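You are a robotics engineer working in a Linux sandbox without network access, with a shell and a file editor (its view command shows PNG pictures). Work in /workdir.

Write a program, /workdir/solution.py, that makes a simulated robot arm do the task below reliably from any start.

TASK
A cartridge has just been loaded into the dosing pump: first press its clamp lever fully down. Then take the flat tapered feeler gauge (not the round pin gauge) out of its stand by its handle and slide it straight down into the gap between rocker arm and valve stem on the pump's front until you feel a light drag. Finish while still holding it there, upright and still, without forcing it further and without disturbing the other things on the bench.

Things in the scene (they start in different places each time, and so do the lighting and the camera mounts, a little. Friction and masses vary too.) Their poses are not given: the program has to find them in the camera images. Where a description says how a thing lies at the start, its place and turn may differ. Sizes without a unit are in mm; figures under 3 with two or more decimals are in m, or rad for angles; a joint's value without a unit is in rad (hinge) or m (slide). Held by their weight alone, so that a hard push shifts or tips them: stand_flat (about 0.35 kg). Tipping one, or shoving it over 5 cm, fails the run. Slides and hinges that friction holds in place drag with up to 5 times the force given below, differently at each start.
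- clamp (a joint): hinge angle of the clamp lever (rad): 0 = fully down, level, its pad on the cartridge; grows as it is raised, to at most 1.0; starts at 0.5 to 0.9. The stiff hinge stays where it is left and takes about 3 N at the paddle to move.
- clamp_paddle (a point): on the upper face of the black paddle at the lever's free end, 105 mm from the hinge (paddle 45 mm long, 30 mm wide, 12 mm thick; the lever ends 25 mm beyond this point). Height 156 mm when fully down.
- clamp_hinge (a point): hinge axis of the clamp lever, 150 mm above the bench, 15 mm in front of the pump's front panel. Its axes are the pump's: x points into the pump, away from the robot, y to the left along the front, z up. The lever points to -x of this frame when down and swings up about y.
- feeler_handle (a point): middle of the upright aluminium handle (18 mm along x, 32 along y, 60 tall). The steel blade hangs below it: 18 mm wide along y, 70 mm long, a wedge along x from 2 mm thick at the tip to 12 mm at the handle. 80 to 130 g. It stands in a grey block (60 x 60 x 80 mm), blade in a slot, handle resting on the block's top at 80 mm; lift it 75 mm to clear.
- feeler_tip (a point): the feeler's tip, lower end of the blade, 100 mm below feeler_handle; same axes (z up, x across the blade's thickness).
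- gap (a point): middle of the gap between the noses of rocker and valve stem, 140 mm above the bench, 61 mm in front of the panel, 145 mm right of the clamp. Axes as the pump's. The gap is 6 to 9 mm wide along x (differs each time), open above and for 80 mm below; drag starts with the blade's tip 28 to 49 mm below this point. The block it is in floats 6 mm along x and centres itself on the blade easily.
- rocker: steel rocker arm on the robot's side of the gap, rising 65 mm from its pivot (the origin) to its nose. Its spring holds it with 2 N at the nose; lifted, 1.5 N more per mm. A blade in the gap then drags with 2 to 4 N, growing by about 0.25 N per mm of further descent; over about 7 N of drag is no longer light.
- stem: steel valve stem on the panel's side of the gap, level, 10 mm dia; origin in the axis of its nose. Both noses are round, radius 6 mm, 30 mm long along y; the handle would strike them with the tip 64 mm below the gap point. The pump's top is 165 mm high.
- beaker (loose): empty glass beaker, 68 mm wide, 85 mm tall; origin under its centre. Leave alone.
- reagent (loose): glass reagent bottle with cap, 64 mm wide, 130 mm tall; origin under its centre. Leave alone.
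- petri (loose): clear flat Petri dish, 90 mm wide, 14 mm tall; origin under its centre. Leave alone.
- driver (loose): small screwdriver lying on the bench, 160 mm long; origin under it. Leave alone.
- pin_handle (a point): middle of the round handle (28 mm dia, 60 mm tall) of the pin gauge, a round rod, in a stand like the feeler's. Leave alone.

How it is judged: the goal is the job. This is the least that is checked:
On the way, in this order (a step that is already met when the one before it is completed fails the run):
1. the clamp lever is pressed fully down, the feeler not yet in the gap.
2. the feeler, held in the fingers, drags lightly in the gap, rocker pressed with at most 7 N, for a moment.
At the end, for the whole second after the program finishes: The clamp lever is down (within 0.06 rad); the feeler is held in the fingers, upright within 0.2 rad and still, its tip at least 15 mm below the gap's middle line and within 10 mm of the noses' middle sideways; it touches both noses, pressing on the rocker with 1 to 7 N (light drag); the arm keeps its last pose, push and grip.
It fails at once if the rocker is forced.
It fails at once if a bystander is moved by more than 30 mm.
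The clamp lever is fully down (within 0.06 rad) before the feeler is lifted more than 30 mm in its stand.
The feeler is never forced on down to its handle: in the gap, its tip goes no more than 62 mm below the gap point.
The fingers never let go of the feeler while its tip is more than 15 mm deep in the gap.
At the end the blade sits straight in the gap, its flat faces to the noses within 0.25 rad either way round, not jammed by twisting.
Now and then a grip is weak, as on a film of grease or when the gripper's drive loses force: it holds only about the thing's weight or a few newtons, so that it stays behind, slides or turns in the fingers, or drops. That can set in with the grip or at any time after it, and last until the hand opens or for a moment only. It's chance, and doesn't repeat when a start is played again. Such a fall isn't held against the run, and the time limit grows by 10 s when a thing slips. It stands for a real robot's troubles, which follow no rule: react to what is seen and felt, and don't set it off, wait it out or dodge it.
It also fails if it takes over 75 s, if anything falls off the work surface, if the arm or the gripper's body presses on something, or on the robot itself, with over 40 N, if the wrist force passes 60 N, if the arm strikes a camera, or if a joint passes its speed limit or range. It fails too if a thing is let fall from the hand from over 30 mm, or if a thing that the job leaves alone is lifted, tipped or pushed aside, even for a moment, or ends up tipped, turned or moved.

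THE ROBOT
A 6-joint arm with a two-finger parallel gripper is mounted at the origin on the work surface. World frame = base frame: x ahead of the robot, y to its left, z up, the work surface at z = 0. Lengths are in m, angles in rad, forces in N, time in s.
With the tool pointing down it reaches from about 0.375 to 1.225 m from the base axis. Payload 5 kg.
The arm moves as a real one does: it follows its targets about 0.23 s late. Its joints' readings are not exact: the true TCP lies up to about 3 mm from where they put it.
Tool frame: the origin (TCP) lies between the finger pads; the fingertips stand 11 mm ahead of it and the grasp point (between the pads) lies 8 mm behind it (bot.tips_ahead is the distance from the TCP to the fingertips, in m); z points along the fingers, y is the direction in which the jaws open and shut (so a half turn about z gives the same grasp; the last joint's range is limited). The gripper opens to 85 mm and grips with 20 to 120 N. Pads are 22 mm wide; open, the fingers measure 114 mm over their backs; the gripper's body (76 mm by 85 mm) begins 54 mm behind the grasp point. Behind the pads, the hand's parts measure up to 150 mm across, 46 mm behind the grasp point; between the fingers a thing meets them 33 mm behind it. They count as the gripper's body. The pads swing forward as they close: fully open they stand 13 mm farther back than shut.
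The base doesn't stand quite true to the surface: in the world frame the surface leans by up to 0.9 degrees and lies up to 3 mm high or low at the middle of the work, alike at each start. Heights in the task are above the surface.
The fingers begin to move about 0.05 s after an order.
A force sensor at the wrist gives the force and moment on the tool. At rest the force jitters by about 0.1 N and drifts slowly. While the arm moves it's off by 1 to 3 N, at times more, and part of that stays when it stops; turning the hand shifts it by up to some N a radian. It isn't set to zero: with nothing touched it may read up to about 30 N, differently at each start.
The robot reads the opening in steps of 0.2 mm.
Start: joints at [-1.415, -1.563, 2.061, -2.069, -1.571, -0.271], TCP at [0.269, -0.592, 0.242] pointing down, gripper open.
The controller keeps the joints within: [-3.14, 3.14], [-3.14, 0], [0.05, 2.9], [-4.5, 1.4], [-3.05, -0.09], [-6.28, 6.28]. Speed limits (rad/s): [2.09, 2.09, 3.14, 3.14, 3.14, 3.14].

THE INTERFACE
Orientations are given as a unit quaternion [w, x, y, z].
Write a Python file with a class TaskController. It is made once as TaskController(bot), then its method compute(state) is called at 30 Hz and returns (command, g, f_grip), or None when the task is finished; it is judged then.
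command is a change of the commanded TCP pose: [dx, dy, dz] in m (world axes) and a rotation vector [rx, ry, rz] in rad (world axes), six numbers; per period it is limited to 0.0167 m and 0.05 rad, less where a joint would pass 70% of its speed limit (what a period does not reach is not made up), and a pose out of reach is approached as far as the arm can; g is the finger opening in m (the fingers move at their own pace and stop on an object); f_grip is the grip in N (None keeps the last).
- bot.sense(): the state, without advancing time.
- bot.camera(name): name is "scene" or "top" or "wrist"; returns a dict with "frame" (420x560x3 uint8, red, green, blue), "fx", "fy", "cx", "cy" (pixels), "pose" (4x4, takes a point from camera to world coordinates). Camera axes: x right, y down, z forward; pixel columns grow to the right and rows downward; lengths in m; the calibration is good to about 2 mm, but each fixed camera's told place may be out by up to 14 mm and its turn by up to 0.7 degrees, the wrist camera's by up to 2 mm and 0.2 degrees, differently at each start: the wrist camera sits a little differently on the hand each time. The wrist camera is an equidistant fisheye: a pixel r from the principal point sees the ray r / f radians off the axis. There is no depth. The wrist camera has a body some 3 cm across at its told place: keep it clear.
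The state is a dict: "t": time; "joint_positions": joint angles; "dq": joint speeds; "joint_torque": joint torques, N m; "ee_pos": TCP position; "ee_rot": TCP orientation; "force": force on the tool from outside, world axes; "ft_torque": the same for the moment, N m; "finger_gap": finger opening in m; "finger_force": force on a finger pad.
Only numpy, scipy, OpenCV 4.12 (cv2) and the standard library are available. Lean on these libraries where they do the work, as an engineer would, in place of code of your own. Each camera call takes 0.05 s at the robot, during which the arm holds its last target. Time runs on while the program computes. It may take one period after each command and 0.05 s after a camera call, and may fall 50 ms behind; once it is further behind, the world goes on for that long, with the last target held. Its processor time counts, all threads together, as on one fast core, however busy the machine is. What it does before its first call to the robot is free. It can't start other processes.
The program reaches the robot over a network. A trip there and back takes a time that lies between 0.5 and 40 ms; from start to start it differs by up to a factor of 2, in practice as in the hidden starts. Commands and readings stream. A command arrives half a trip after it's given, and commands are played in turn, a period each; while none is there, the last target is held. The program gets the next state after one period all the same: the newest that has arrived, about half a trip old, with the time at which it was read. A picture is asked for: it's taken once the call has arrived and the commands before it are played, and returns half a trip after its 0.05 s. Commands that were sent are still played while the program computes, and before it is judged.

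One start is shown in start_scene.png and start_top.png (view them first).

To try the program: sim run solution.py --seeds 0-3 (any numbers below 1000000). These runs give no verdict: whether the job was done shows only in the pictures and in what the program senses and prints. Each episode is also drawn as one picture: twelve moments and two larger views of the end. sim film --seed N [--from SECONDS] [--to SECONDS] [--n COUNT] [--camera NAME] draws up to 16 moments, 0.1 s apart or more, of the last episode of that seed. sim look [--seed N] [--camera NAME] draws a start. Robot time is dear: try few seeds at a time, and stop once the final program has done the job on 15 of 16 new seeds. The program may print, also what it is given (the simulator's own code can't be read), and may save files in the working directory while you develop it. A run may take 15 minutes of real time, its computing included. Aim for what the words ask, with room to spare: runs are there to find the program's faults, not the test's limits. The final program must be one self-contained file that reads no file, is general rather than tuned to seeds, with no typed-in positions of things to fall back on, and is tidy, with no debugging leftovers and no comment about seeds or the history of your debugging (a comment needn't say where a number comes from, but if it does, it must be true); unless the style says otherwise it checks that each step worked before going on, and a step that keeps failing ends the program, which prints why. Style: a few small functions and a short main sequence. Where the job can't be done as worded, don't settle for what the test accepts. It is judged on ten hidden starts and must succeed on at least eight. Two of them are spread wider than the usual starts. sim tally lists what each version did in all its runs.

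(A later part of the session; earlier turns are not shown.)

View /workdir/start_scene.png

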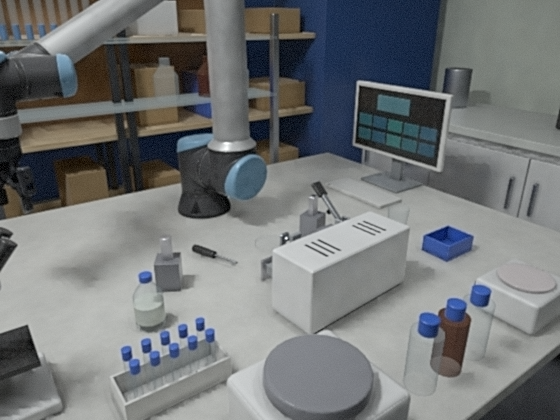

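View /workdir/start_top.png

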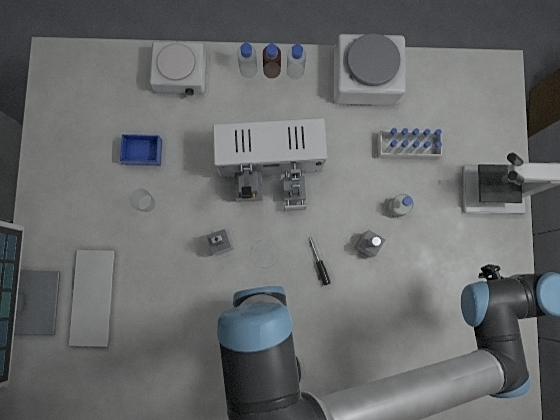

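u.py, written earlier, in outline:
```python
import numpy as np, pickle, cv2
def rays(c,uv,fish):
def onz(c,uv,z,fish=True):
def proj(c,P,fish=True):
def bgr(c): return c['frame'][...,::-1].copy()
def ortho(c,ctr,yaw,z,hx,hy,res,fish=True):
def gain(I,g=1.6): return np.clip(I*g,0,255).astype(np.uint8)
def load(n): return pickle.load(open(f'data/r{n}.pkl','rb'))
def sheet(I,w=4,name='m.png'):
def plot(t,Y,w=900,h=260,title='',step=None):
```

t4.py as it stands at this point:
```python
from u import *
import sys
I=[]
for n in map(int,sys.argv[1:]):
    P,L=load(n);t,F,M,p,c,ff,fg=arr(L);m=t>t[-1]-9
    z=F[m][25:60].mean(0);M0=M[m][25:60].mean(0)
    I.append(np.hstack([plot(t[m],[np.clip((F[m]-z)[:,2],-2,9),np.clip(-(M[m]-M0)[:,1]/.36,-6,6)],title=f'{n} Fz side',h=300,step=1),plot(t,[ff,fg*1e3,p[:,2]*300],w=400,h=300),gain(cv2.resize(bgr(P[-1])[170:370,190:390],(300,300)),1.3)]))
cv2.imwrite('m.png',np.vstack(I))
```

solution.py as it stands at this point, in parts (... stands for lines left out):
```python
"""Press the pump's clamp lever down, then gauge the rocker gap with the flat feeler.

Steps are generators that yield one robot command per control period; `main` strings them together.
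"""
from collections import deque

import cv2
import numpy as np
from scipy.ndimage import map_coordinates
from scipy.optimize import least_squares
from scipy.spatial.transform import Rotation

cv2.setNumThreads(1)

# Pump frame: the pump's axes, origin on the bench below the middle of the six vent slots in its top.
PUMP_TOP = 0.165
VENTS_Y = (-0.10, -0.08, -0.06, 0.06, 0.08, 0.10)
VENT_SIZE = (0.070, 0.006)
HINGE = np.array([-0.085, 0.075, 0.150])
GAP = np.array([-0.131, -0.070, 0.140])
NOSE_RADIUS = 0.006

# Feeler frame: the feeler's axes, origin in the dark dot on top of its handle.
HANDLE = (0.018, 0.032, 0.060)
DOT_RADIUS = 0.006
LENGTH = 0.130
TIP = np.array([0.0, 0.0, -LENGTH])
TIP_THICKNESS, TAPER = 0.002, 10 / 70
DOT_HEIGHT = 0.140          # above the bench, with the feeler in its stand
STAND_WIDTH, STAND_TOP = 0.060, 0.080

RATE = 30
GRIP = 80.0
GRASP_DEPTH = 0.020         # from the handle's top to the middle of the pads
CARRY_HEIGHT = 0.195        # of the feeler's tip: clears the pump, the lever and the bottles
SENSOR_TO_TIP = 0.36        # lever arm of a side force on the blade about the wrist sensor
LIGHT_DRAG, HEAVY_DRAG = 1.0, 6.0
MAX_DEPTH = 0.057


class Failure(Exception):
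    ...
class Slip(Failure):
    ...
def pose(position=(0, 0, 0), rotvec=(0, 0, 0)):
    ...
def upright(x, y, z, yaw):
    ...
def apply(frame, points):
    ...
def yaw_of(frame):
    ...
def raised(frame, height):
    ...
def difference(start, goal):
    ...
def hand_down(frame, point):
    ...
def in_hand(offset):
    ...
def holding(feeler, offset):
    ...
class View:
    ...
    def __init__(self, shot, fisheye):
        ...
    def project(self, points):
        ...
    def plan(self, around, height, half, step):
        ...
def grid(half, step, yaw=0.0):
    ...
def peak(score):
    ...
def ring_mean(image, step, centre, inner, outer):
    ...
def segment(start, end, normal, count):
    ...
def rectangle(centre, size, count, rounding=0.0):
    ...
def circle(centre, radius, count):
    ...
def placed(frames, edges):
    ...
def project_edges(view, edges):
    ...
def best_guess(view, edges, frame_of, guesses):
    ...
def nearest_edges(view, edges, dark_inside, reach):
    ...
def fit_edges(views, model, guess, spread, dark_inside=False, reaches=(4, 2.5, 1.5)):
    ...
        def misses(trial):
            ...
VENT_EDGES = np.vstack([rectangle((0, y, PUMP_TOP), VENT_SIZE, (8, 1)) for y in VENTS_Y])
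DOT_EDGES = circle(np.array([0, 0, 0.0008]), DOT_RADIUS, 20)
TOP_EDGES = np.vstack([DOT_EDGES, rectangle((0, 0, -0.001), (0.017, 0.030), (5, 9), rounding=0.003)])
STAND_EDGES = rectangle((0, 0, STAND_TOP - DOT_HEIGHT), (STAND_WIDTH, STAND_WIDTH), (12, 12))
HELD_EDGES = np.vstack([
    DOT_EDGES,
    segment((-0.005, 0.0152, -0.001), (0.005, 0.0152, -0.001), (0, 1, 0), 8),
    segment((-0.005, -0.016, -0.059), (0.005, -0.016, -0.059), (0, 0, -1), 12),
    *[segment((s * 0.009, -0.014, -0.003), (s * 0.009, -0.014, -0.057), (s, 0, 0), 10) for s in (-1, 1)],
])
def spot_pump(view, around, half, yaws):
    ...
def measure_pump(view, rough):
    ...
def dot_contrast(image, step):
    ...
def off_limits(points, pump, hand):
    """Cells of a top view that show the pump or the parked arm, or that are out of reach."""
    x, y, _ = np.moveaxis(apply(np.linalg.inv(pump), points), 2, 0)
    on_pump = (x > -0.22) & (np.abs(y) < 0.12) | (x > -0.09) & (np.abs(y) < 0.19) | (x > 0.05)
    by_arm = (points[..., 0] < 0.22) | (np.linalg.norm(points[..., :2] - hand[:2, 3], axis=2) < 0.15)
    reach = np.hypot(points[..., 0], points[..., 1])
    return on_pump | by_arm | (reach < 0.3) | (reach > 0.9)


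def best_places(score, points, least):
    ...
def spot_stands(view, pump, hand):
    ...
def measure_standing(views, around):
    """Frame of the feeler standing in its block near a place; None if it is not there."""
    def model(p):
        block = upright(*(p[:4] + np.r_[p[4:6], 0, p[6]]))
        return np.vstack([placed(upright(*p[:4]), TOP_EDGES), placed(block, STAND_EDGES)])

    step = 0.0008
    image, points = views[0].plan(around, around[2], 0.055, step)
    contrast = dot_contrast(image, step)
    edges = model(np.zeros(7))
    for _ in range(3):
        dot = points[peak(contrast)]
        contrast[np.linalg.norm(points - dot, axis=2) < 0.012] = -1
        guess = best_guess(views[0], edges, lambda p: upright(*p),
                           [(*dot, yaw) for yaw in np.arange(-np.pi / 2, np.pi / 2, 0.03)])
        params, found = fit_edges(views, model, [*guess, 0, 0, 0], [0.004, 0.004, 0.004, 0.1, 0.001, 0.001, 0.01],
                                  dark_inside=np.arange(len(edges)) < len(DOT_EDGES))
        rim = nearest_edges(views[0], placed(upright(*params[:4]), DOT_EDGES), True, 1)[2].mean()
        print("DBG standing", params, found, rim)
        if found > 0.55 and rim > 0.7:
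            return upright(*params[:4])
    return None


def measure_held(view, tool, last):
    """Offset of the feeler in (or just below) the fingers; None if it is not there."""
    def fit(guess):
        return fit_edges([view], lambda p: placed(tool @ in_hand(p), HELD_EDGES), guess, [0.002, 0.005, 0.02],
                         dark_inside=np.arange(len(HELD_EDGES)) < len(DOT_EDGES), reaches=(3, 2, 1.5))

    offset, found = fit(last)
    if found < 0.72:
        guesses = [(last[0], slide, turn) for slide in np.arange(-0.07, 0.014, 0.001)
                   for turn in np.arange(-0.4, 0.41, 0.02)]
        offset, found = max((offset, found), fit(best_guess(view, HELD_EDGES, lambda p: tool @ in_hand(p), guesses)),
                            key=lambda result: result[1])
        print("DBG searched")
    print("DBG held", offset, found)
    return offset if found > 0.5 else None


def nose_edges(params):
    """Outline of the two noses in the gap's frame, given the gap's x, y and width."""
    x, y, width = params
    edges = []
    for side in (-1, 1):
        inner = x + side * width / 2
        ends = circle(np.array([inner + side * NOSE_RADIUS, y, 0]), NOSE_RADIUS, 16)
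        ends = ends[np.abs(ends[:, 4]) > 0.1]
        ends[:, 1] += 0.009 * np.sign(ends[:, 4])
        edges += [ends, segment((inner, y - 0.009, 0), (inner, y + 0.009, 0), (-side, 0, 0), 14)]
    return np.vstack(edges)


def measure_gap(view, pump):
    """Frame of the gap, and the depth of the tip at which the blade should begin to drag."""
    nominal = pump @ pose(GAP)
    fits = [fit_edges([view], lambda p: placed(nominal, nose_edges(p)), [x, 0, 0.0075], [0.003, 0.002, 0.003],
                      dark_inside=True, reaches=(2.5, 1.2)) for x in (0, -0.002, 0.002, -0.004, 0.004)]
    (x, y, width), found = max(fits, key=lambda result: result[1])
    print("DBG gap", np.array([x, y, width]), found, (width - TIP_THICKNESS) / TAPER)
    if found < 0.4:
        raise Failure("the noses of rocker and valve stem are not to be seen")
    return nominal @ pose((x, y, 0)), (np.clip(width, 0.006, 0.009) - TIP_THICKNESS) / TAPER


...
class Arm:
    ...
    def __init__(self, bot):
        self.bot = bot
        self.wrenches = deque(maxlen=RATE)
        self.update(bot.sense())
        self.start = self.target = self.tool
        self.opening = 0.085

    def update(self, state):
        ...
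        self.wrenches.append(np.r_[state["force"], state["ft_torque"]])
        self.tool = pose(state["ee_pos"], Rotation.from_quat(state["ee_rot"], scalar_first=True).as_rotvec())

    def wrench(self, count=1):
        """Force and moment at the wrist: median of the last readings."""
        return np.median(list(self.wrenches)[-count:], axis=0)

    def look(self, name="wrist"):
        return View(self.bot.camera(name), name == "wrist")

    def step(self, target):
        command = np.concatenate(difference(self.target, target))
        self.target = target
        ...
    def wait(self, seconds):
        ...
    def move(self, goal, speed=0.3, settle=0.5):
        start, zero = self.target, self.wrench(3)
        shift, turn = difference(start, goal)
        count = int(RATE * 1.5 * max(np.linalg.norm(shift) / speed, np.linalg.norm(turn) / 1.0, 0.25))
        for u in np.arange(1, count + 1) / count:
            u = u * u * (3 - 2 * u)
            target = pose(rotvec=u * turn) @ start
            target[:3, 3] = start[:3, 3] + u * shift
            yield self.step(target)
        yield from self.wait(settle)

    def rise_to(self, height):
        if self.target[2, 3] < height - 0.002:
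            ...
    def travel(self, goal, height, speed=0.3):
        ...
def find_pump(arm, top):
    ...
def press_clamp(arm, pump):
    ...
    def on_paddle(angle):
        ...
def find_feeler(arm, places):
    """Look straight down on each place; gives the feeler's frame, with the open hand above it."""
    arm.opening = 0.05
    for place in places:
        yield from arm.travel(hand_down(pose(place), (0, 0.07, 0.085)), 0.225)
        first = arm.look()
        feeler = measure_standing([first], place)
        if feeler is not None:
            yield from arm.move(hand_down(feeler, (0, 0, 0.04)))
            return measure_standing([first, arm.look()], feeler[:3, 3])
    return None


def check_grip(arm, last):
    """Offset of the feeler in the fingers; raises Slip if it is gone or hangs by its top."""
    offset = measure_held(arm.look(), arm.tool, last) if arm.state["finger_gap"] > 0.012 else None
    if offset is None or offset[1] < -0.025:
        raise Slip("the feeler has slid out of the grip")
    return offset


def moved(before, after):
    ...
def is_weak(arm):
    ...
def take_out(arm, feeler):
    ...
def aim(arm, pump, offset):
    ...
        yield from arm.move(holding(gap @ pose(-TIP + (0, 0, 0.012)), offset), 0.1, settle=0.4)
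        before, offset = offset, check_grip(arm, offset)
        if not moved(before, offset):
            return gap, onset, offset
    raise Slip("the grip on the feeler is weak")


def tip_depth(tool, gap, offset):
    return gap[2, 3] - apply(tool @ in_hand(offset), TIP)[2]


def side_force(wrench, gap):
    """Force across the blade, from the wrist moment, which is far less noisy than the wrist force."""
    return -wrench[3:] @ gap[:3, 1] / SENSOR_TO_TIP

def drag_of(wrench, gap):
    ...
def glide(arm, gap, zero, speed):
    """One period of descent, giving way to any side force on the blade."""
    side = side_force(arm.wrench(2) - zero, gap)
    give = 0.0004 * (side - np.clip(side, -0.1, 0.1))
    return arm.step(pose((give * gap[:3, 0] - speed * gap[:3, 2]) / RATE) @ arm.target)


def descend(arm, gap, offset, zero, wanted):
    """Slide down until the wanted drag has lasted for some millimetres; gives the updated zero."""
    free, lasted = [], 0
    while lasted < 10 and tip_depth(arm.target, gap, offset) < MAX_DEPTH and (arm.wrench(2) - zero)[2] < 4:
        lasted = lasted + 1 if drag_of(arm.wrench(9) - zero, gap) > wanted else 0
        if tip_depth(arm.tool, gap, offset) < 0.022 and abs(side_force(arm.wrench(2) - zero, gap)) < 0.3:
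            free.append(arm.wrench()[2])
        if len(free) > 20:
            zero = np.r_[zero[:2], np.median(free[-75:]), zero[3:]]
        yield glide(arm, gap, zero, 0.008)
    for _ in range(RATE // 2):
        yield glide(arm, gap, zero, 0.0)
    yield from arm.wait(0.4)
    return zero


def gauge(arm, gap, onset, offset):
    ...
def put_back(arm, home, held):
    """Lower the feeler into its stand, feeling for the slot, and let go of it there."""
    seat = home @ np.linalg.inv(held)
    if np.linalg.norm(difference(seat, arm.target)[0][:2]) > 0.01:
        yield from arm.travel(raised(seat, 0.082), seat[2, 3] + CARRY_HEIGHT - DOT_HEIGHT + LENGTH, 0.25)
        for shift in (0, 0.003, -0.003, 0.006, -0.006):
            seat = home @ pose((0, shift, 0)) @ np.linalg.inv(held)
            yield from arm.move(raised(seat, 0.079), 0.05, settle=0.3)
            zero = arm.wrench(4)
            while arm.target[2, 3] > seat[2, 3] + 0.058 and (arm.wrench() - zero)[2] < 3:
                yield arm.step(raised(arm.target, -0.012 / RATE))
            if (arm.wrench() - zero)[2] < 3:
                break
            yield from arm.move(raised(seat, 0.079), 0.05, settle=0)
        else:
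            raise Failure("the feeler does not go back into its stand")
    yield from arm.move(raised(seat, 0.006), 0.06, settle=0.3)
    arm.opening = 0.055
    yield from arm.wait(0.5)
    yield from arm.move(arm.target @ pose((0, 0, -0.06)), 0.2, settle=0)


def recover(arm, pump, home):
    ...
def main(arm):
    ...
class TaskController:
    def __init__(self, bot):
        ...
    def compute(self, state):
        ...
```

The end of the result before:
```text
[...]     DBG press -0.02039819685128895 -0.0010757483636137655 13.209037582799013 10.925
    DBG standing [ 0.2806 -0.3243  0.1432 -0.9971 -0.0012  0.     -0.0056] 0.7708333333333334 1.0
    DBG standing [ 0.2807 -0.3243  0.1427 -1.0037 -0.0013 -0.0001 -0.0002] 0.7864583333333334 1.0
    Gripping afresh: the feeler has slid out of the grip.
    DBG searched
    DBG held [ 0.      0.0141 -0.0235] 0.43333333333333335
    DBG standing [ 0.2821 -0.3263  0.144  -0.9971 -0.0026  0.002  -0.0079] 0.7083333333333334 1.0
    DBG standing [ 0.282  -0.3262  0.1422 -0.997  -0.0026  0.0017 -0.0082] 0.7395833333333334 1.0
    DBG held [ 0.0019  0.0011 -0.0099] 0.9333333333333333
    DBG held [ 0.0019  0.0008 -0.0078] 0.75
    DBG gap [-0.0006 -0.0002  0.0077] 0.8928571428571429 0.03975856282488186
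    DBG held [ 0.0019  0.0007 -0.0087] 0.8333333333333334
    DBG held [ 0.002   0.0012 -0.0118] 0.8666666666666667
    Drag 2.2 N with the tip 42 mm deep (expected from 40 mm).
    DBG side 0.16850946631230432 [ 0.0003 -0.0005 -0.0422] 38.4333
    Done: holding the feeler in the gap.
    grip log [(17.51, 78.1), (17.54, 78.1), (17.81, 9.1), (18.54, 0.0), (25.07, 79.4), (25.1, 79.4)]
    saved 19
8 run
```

```bash
cd /workdir; python3 -c "
from u import *
I=[]
z=lambda c,y,x:gain(cv2.resize(bgr(c)[y:y+140,x:x+140],None,fx=3,fy=3,interpolation=cv2.INTER_CUBIC),1.3)
for n in (15,13,14,18):
  P,L=load(n);I+=[z(P[2],50,230),z(P[3],140,230),z(P[4],210,230),z(P[-3],130,220)]
sheet(I,4)"
```

View /workdir/m.png

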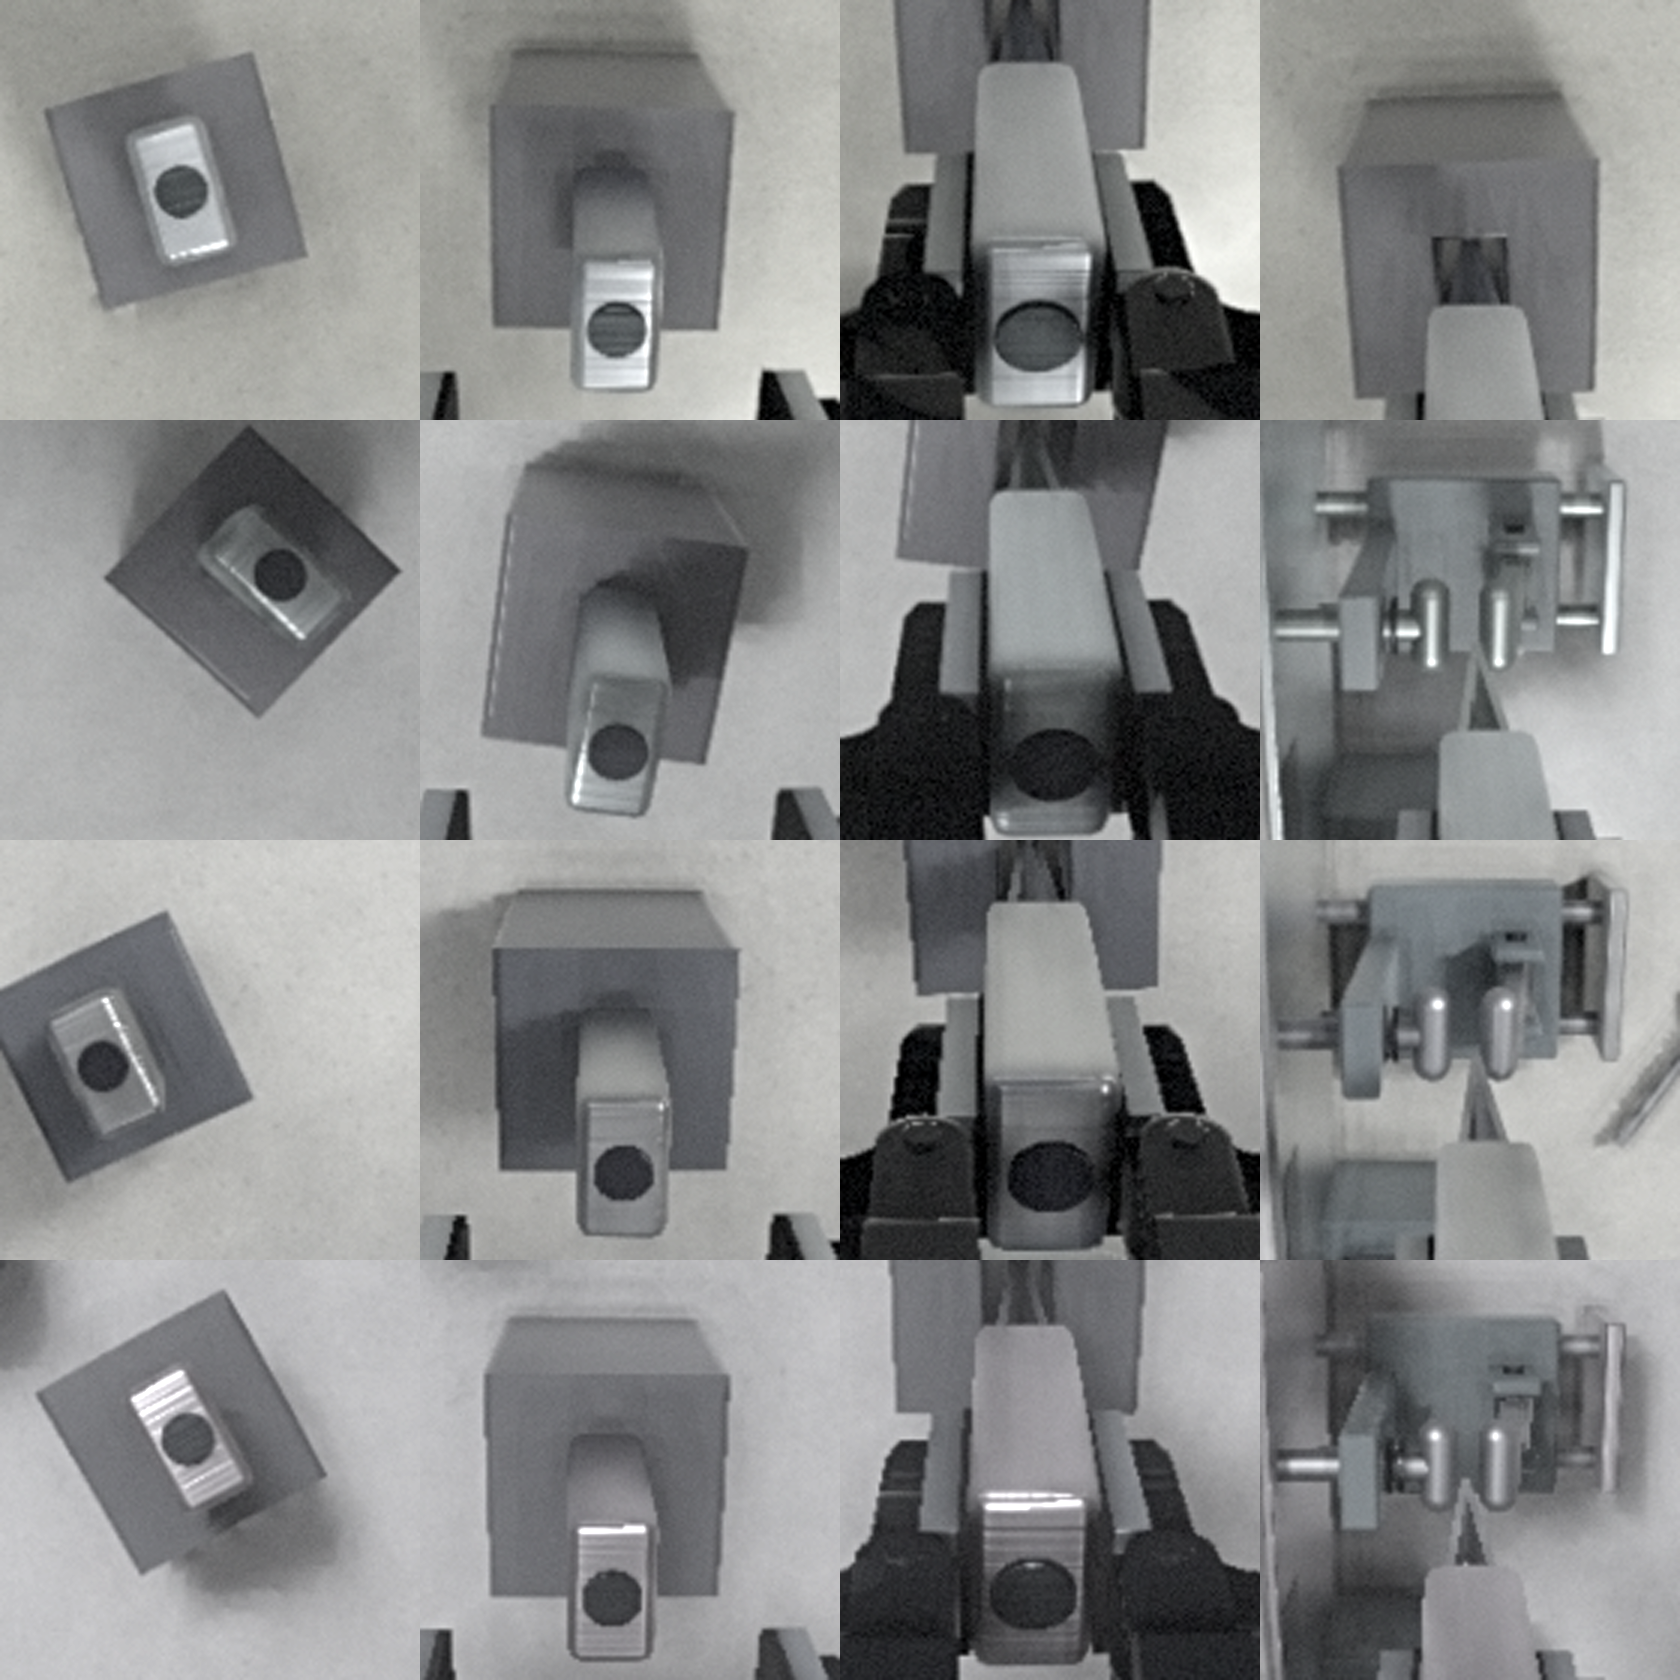

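```bash
cd /workdir; python3 - <<'E'
s=open('solution.py').read()
def rep(a,b):
    global s
    assert s.count(a)>=1,a
    s=s.replace(a,b)
rep('GAP = np.array([-0.131,','GAP = np.array([-0.1314,')
rep('''        block = upright(*(p[:4] + np.r_[p[4:6], 0, p[6]]))
''','''        block = upright(p[0] + p[4], p[1] + p[5], p[2], p[3])
''')
rep('model(np.zeros(7))','model(np.zeros(6))')
rep('[*guess, 0, 0, 0], [0.004, 0.004, 0.004, 0.1, 0.001, 0.001, 0.01],','[*guess, 0, 0], [0.004, 0.004, 0.004, 0.1, 0.001, 0.001],')
rep('(points[..., 0] < 0.22)','(points[..., 0] < 0.13)')
rep('(reach > 0.9)','(reach > 0.78)')
a=s.index('def measure_held');b=s.index('def nose_edges')
s=s[:a]+'''def fit_held(view, tool, guesses):
    """The feeler's offset in the hand, refined from the best of some guesses, and the share of edges found."""
    guess = best_guess(view, HELD_EDGES, lambda p: tool @ in_hand(p), guesses)
    return fit_edges([view], lambda p: placed(tool @ in_hand(p), HELD_EDGES), guess, [0.002, 0.005, 0.02],
                     dark_inside=np.arange(len(HELD_EDGES)) < len(DOT_EDGES), reaches=(3, 2, 1.5))


def measure_held(view, tool, last):
    """Offset of the feeler in (or just below) the fingers; None if it is not there."""
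    offset, found = fit_held(view, tool, [last])
    if found < 0.75:
        slipped = [(last[0], slide, turn) for slide in np.arange(-0.07, 0.014, 0.001)
                   for turn in np.arange(-0.4, 0.41, 0.02)]
        offset, found = max((offset, found), fit_held(view, tool, slipped), key=lambda result: result[1])
        print("DBG searched")
    print("DBG held", offset, found)
    return offset if found > 0.5 else None


'''+s[b:]
rep('''    """Frame of the gap, and the depth of the tip at which the blade should begin to drag."""''',
'''    """Frame of the gap, and the depth of the tip from which the blade may drag."""''')
rep('''    if found < 0.4:
        raise Failure("the noses of rocker and valve stem are not to be seen")
    return nominal @ pose((x, y, 0)), (np.clip(width, 0.006, 0.009) - TIP_THICKNESS) / TAPER
''','''    if found < 0.55:            # noses lost in shadow: go by the measured pump frame and the narrowest gap
        x, y, width = 0, 0, GAP_WIDTHS[0]
    return nominal @ pose((x, y, 0)), (np.clip(width, *GAP_WIDTHS) - TIP_THICKNESS) / TAPER
''')
rep('NOSE_RADIUS = 0.006\n','GAP_WIDTHS = (0.006, 0.009)\nNOSE_RADIUS = 0.006\n')
rep('''        self.opening = 0.085
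''','''        self.opening = 0.085
        self.offset = np.zeros(3)       # of the feeler in the hand, as last seen
''')
rep('''    def look(self''','''    def is_holding(self):
        return abs(self.state["finger_gap"] - HANDLE[0]) < 0.005

    def is_weak(self):
        return self.state["finger_force"] < GRIP / 3

    def look(self''')
rep('''            yield self.step(target)
        yield from self.wait(settle)''','''            yield self.step(target)
            if np.linalg.norm((self.wrench() - zero)[:3]) > 40:
                yield self.step(self.tool)
                raise Failure("the hand ran into something")
        yield from self.wait(settle)''')
rep('arm.opening = 0.05\n    for place','arm.opening = OPENING\n    for place')
rep('GRIP = 80.0\n','GRIP, OPENING = 80.0, 0.045\n')
a=s.index('def check_grip');b=s.index('def tip_depth')
s=s[:a]+'''def check_grip(arm):
    """Look how the feeler sits in the fingers; tells whether it has moved since the last look."""
    offset = measure_held(arm.look(), arm.tool, arm.offset) if arm.is_holding() else None
    if offset is None:
        raise Slip("the feeler is not where it should be in the fingers")
    change, arm.offset = np.abs(offset - arm.offset), offset
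    return change[1] > 0.002 or change[2] > 0.025


def take_out(arm, feeler):
    """Grasp the standing feeler and lift it, checking the grip before the blade comes free."""
    yield from arm.move(holding(feeler, (arm.offset[0], 0, 0)), 0.12, settle=0.4)
    arm.opening = 0.0
    yield from arm.wait(0.55)
    # The jaws centre the handle, so the offset seen across them is the wrist camera's error.
    centred = [(across, 0, 0) for across in np.arange(-0.007, 0.0071, 0.0005)]
    arm.offset = np.array([fit_held(arm.look(), arm.tool, centred)[0][0], 0, 0])
    print("DBG across", arm.offset)
    if not arm.is_holding() or arm.is_weak():
        raise Slip("the fingers have no firm hold on the handle")
    yield from arm.move(raised(arm.target, 0.05), 0.12, settle=0.4)
    check_grip(arm)
    if arm.is_weak() or abs(arm.offset[1]) > 0.006 or abs(arm.offset[2]) > 0.08:
        raise Slip("the feeler slid while being lifted")


def aim(arm, pump):
    """Bring the tip just above the gap; gives the gap's frame and the depth from which to expect drag."""
    above = holding(pump @ pose((*GAP[:2], CARRY_HEIGHT + LENGTH)), arm.offset)
    yield from arm.travel(above, above[2, 3])
    check_grip(arm)
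    gap, onset = measure_gap(arm.look(), pump)
    for _ in range(2):
        if arm.is_weak() or arm.offset[1] < -0.02:
            break
        yield from arm.move(holding(gap @ pose((0, 0, LENGTH + 0.012)), arm.offset), 0.1, settle=0.4)
        if not check_grip(arm):
            return gap, onset
    raise Slip("the grip on the feeler is weak")


'''+s[b:]
rep('''def tip_depth(tool, gap, offset):
    return gap[2, 3] - apply(tool @ in_hand(offset), TIP)[2]
''','''def tip_depth(tool, offset, gap):
    return gap[2, 3] - apply(tool @ in_hand(offset), TIP)[2]
''')
rep('def descend(arm, gap, offset, zero, wanted)','def descend(arm, gap, zero, wanted)')
rep('''    while lasted < 10 and tip_depth(arm.target, gap, offset) < MAX_DEPTH and (arm.wrench(2) - zero)[2] < 4:
''','''    while lasted < 10 and tip_depth(arm.target, arm.offset, gap) < MAX_DEPTH:
        felt = arm.wrench(2) - zero
        if felt[2] > 4 or not arm.is_holding():
            break
''')
rep('tip_depth(arm.tool, gap, offset) < 0.022 and abs(side_force(arm.wrench(2) - zero, gap)) < 0.3','tip_depth(arm.tool, arm.offset, gap) < 0.022 and abs(side_force(felt, gap)) < 0.3')
a=s.index('def gauge');b=s.index('class TaskController')
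s=s[:a]+'''def gauge(arm, gap, onset):
    """Slide the blade in until it drags lightly; tells whether it ended up sitting as it should."""
    zero, wanted = arm.wrench(8), LIGHT_DRAG
    for _ in range(3):
        zero = yield from descend(arm, gap, zero, wanted)
        drag = drag_of(arm.wrench(8) - zero, gap)
        check_grip(arm)
        feeler = np.linalg.inv(gap) @ arm.tool @ in_hand(arm.offset)
        _, aside, height = apply(feeler, TIP)
        print(f"Drag {drag:.1f} N with the tip {-height * 1000:.0f} mm deep.")
        print("DBG side", side_force(arm.wrench(8) - zero, gap), apply(feeler, TIP), onset, arm.state["t"])
        if drag > HEAVY_DRAG or feeler[2, 2] < np.cos(0.15) or abs(aside) > 0.007 or -height < 0.01 and drag > 2.5:
            break
        if drag > 0.8 * LIGHT_DRAG and -height > (0.022 if drag > 2.5 else onset - 0.004):
            return True
        wanted = max(LIGHT_DRAG, drag + 0.8)
    return False


def enter_slot(arm, home):
    """Carry the feeler back over its stand and feel for the slot with the tip."""
    above = holding(raised(home, CARRY_HEIGHT + LENGTH - DOT_HEIGHT), arm.offset)
    yield from arm.travel(above, above[2, 3])
    check_grip(arm)
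    for shift in (0, 0.003, -0.003, 0.006, -0.006):
        seat = holding(home @ pose((0, shift, 0)), arm.offset)
        yield from arm.move(raised(seat, 0.078), 0.15, settle=0.4)
        zero = arm.wrench(4)
        while (arm.wrench(2) - zero)[2] < 3:
            if arm.tool[2, 3] < seat[2, 3] + 0.063:
                return
            yield arm.step(raised(arm.target, -0.012 / RATE))
        yield from arm.rise_to(seat[2, 3] + 0.078)
    raise Failure("the feeler does not go back into its stand")


def put_back(arm, home):
    """Lower the feeler into its stand."""
    feeler = arm.tool @ in_hand(arm.offset)
    if np.linalg.norm(feeler[:2, 3] - home[:2, 3]) > 0.02:
        yield from enter_slot(arm, home)
    height = holding(home, arm.offset)[2, 3] + 0.005 - arm.target[2, 3]
    if height < 0:
        yield from arm.move(raised(arm.target, height), 0.08, settle=0.3)


def recover(arm, home):
    """After a slip, get the feeler standing and the hand open above it; gives the feeler's frame."""
    if arm.is_holding():
        with suppress(Slip):    # if it drops on the way, it is looked for below
            yield from put_back(arm, home)
    arm.opening = OPENING
    yield from arm.wait(0.5)
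    if np.linalg.norm(arm.tool[:2, 3] - home[:2, 3]) > 0.02:
        offset = measure_held(arm.look(), arm.tool, arm.offset)
        if offset is not None:  # caught upright by the gap
            return arm.tool @ in_hand(offset)
    feeler = yield from find_feeler(arm, [home[:3, 3]])
    if feeler is None:
        raise Failure("the feeler has fallen and stands neither in its stand nor in the gap")
    return feeler


def main(arm):
    top = arm.look("top")
    pump = yield from find_pump(arm, top)
    yield from press_clamp(arm, pump)
    home = feeler = yield from find_feeler(arm, spot_stands(top, pump, arm.start))
    if home is None:
        raise Failure("the flat feeler gauge is not to be seen in any stand")
    for _ in range(5):
        try:
            yield from take_out(arm, feeler)
            for _ in range(3):
                gap, onset = yield from aim(arm, pump)
                if (yield from gauge(arm, gap, onset)):
                    print("Done: holding the feeler in the gap.")
                    return
            raise Failure("the blade does not come to a light drag in the gap")
        except Slip as slip:
            print(f"Gripping afresh: {slip}.")
            feeler = yield from recover(arm, home)
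    raise Failure("the feeler keeps slipping")


'''+s[b:]
rep('from collections import deque\n','from collections import deque\nfrom contextlib import suppress\n')
open('solution.py','w').write(s)
E
cat > t6.py <<'E'
from u import *
import solution as S
from solution import *
def tool(c): st=c['st'];return pose(st['ee_pos'],Rotation.from_quat(st['ee_rot'],scalar_first=True).as_rotvec())
for n in (3,4,15,13,18):
    P,L=load(n);print(n)
    if n>4: 
      p=tool(P[3])[:3,3]-(0,0,.04);f=measure_standing([View(P[2],True)],p);measure_standing([View(P[2],True),View(P[3],True)],f[:3,3])
    for k in ((8,9) if n<5 else (4,)):
        print(fit_held(View(P[k],True),tool(P[k]),[(a,0,0) for a in np.arange(-.007,.0071,.0005)]))
E
python3 t6.py
cat > inj.py <<'E'


# fault injection (test harness only)
_aim,_gauge=aim,gauge
_done=[]
def _inject(g,when,n,opening):
    k=0
    while True:
        try: c=next(g)
        except StopIteration as e: return e.value
        k+=1
        yield (c[0],opening,c[2]) if when<=k<when+n else c
def aim(arm,pump):
    if _done: return (yield from _aim(arm,pump))
    if MODE=='slide': _done.append(1); return (yield from _inject(_aim(arm,pump),25,2,.0183))
    if MODE=='weak':
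        _done.append(1); arm.is_weak=lambda:True
        try: return (yield from _aim(arm,pump))
        finally: del arm.is_weak
    return (yield from _aim(arm,pump))
def gauge(arm,gap,onset):
    if not _done and MODE=='gapdrop': _done.append(1); return (yield from _inject(_gauge(arm,gap,onset),50,12,.0185))
    if not _done and MODE=='gapslide': _done.append(1); return (yield from _inject(_gauge(arm,gap,onset),90,2,.0183))
    return (yield from _gauge(arm,gap,onset))
E
for x in "weak 10" "slide 15" "gapdrop 18" "gapslide 19"; do set -- $x; (cat solution.py; echo "MODE='$1'"; cat inj.py dbg.py) > dev.py; echo $1; sim run dev.py --seeds $2 | grep -v "printed"; done
```

```text
3
(array([ 0.0016, -0.0005, -0.0052]), np.float64(0.7666666666666667))
(array([ 0.0017, -0.0004, -0.0008]), np.float64(0.9166666666666666))
4
(array([0.0015, 0.0001, 0.0208]), np.float64(0.8833333333333333))
(array([ 0.0016, -0.0007,  0.0058]), np.float64(0.36666666666666664))
15
DBG standing [ 0.3475 -0.3051  0.1413  0.2793 -0.0004 -0.0005] 0.75 1.0
DBG standing [ 0.348  -0.3048  0.1431  0.2753 -0.0007 -0.0006] 0.734375 1.0
(array([ 0.0029, -0.0011,  0.0133]), np.float64(0.8166666666666667))
13
DBG standing [ 0.3293  0.2751  0.1384  0.8326 -0.0011 -0.0005] 0.71875 1.0
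DBG standing [ 0.329   0.2755  0.1391  0.8328 -0.0006 -0.0008] 0.75 1.0
(array([0.0009, 0.0013, 0.0315]), np.float64(0.8333333333333334))
18
DBG standing [ 0.5254 -0.36    0.1407  0.5125 -0.0003 -0.0002] 0.7395833333333334 1.0
DBG standing [ 0.5264 -0.3588  0.1446  0.5101 -0.001  -0.0009] 0.6041666666666666 0.9106364
(array([ 0.0034, -0.0012,  0.0327]), np.float64(0.75))
weak
seed 10: ran (45.26 s, 0.29 s of it while the program computed)
  peaks (forces smoothed over 0.04 s; joint_speed as a share of its limit): {'wrist_N': 17.21, 'joint_speed': 0.32}
    DBG pump [ 0.7689 -0.0755 -0.0036 -0.1482] 0.9907407407407407
    DBG press -0.005231530184622282 0.0007404040154795066 9.820054852172738 10.5583
    DBG standing [ 0.348  -0.3052  0.1419  0.2757 -0.0008 -0.0004] 0.8541666666666666 1.0
    DBG standing [ 0.3481 -0.3046  0.1426  0.2765 -0.0009 -0.0009] 0.6875 1.0
    DBG across [0.003 0.    0.   ]
    DBG held [0.0029 0.0004 0.0197] 0.9833333333333333
    DBG held [0.003  0.0002 0.0223] 0.9
    DBG gap [-0.0007 -0.0004  0.0066] 0.8035714285714286 0.03251179301222579
    Gripping afresh: the grip on the feeler is weak.
    DBG held [0.0029 0.0001 0.0215] 0.7666666666666667
    DBG standing [ 0.351  -0.3045  0.1411  0.2806 -0.0015 -0.0005] 0.75 1.0
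    DBG standing [ 0.3515 -0.3042  0.1426  0.2785 -0.002  -0.0007] 0.7447916666666666 1.0
    DBG across [0.003 0.    0.   ]
    DBG held [0.003  0.0001 0.0192] 0.9166666666666666
    DBG held [ 0.0031 -0.0002  0.0224] 0.8666666666666667
    DBG gap [-0.0006 -0.0003  0.0066] 0.8214285714285714 0.03236053275251481
    DBG held [ 0.003  -0.0004  0.0203] 0.9166666666666666
    DBG held [ 0.0029 -0.0003  0.02  ] 0.8166666666666667
    Drag 2.1 N with the tip 35 mm deep.
    DBG side 0.019490362706102844 [-0.0001 -0.0003 -0.0352] 0.03236053275251481 43.825
    Done: holding the feeler in the gap.
    grip log [(15.94, 79.1), (15.97, 79.1), (27.27, 0.1), (27.33, 0.0), (27.37, 0.0), (31.58, 78.7), (31.62, 78.7)]
    saved 20
seed 10 drawn, picture: /workdir/pics/film_21_10.png
1 run
slide
seed 15: ran (29.3 s, 0.38 s of it while the program computed)
  peaks (forces smoothed over 0.04 s; joint_speed as a share of its limit): {'wrist_N': 23.36, 'joint_speed': 0.41}
    DBG pump [ 0.6987 -0.0899 -0.0008 -0.1918] 1.0
    DBG press -0.02389819685128895 -0.0014077621832272735 15.106877554025866 10.8417
    DBG standing [ 0.5253 -0.36    0.1407  0.5121 -0.0002 -0.0002] 0.71875 1.0
    DBG standing [ 0.5263 -0.3589  0.1445  0.5082 -0.0009 -0.0007] 0.6145833333333334 1.0
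    DBG across [0.0035 0.     0.    ]
    DBG held [ 0.0034 -0.0007  0.0317] 0.7666666666666667
    DBG searched
    DBG held [ 0.0036 -0.0109  0.0258] 0.9333333333333333
    DBG gap [-0.0004 -0.0003  0.0059] 0.6071428571428571 0.027364530707406354
    DBG held [ 0.0035 -0.0109  0.0244] 0.8833333333333333
    DBG held [ 0.0035 -0.0108  0.0207] 0.95
    Drag 1.9 N with the tip 35 mm deep.
    DBG side -0.013568168706258337 [ 0.     -0.0006 -0.035 ] 0.028 27.925
    Done: holding the feeler in the gap.
    grip log [(16.21, 80.1), (16.24, 80.1), (18.51, 79.4), (18.54, 79.4), (18.57, 79.4)]
    saved 21
seed 15 drawn, picture: /workdir/pics/film_22_15.png
1 run
gapdrop
seed 18: ran (31.17 s, 0.49 s of it while the program computed)
  peaks (forces smoothed over 0.04 s; joint_speed as a share of its limit): {'wrist_N': 18.93, 'joint_speed': 0.31}
    DBG pump [ 0.6469 -0.0516 -0.0004 -0.1774] 1.0
    DBG press -0.02389819685128895 -0.0015128187758853273 9.910829853955903 10.925
    DBG standing [ 0.3971  0.3402  0.1381 -0.1198 -0.0012 -0.0007] 0.8229166666666666 1.0
    DBG standing [ 0.3971  0.3404  0.1374 -0.1222 -0.0008 -0.0009] 0.8385416666666666 1.0
    DBG across [0.0014 0.     0.    ]
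    DBG held [ 0.0014 -0.0001  0.0034] 0.9166666666666666
    DBG held [ 0.0015 -0.0002  0.004 ] 0.9166666666666666
    DBG gap [-0.0001 -0.0009  0.0081] 0.6071428571428571 0.04242158333736397
    DBG held [0.0015 0.0002 0.0018] 0.7666666666666667
    Gripping afresh: the feeler is not where it should be in the fingers.
    DBG searched
    DBG held [ 0.0025 -0.056   0.0022] 0.45
    DBG standing [ 0.3986  0.3332  0.1215  0.1151 -0.0016  0.0033] 0.25 0.82436097
    DBG standing [ 0.4142  0.3168  0.1357 -1.0593  0.0018 -0.0016] 0.15625 0.54471916
    DBG standing [ 0.427   0.3402  0.1312 -1.4348 -0.0045  0.0003] 0.19791666666666666 0.3374457
    Stopped: the feeler has fallen and stands neither in its stand nor in the gap.
    grip log [(16.38, 77.8), (16.41, 77.8), (24.18, 0.0)]
    saved 22
seed 18 drawn, picture: /workdir/pics/film_23_18.png
1 run
gapslide
seed 19: ran (30.47 s, 0.38 s of it while the program computed)
  peaks (forces smoothed over 0.04 s; joint_speed as a share of its limit): {'wrist_N': 17.52, 'joint_speed': 0.39}
    DBG pump [ 0.6068  0.0411 -0.002  -0.1872] 0.9629629629629629
    DBG press -0.012231530184622282 -0.00024157990923279193 8.447585597696039 10.8833
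    DBG standing [ 0.4384 -0.2746  0.1408  0.432  -0.0018 -0.0015] 0.65625 0.98709714
    DBG standing [ 0.4385 -0.2747  0.1434  0.4312 -0.0011 -0.0008] 0.7708333333333334 1.0
    DBG across [0.0027 0.     0.    ]
    DBG held [ 0.0027 -0.0006  0.0106] 0.9333333333333333
    DBG held [ 0.0028 -0.0006  0.0129] 0.85
    DBG gap [ 0.0009 -0.001   0.0085] 0.8035714285714286 0.0454251780766129
    DBG held [ 0.0028 -0.0007  0.0133] 0.9166666666666666
    DBG searched
    DBG held [ 0.0029 -0.0066  0.0123] 0.9
    Drag 2.2 N with the tip 47 mm deep.
    DBG side -0.04743469747992395 [ 0.0001 -0.0001 -0.0467] 0.0454251780766129 28.9167
    Done: holding the feeler in the gap.
    grip log [(16.32, 79.8), (24.48, 79.3), (24.55, 79.2)]
    saved 23
seed 19 drawn, picture: /workdir/pics/film_24_19.png
1 run
```

```bash
cd /workdir; python3 -c "
from u import *
I=[]
z=lambda c,y,x:gain(cv2.resize(bgr(c)[y:y+200,x:x+200],None,fx=3,fy=3,interpolation=cv2.INTER_CUBIC),1.3)
P,L=load(22);I=[z(P[-2],150,190),z(load(21)[0][-1],150,190),z(load(23)[0][-1],150,190)]
sheet(I,3,'m2.png')
for n,a,b in((20,20,32),(22,22,28)):
  t,F,M,p,c,ff,fg=arr(load(n)[1]);m=(t>a)&(t<b);print(n,np.abs(F[m]-F[m][0]).max(0))
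"; python3 t4.py 20 21 22 23
```

View /workdir/m2.png

View /workdir/m.png

```text
20 [2.9908 3.6132 5.2622]
22 [2.2996 2.3082 2.9523]
```

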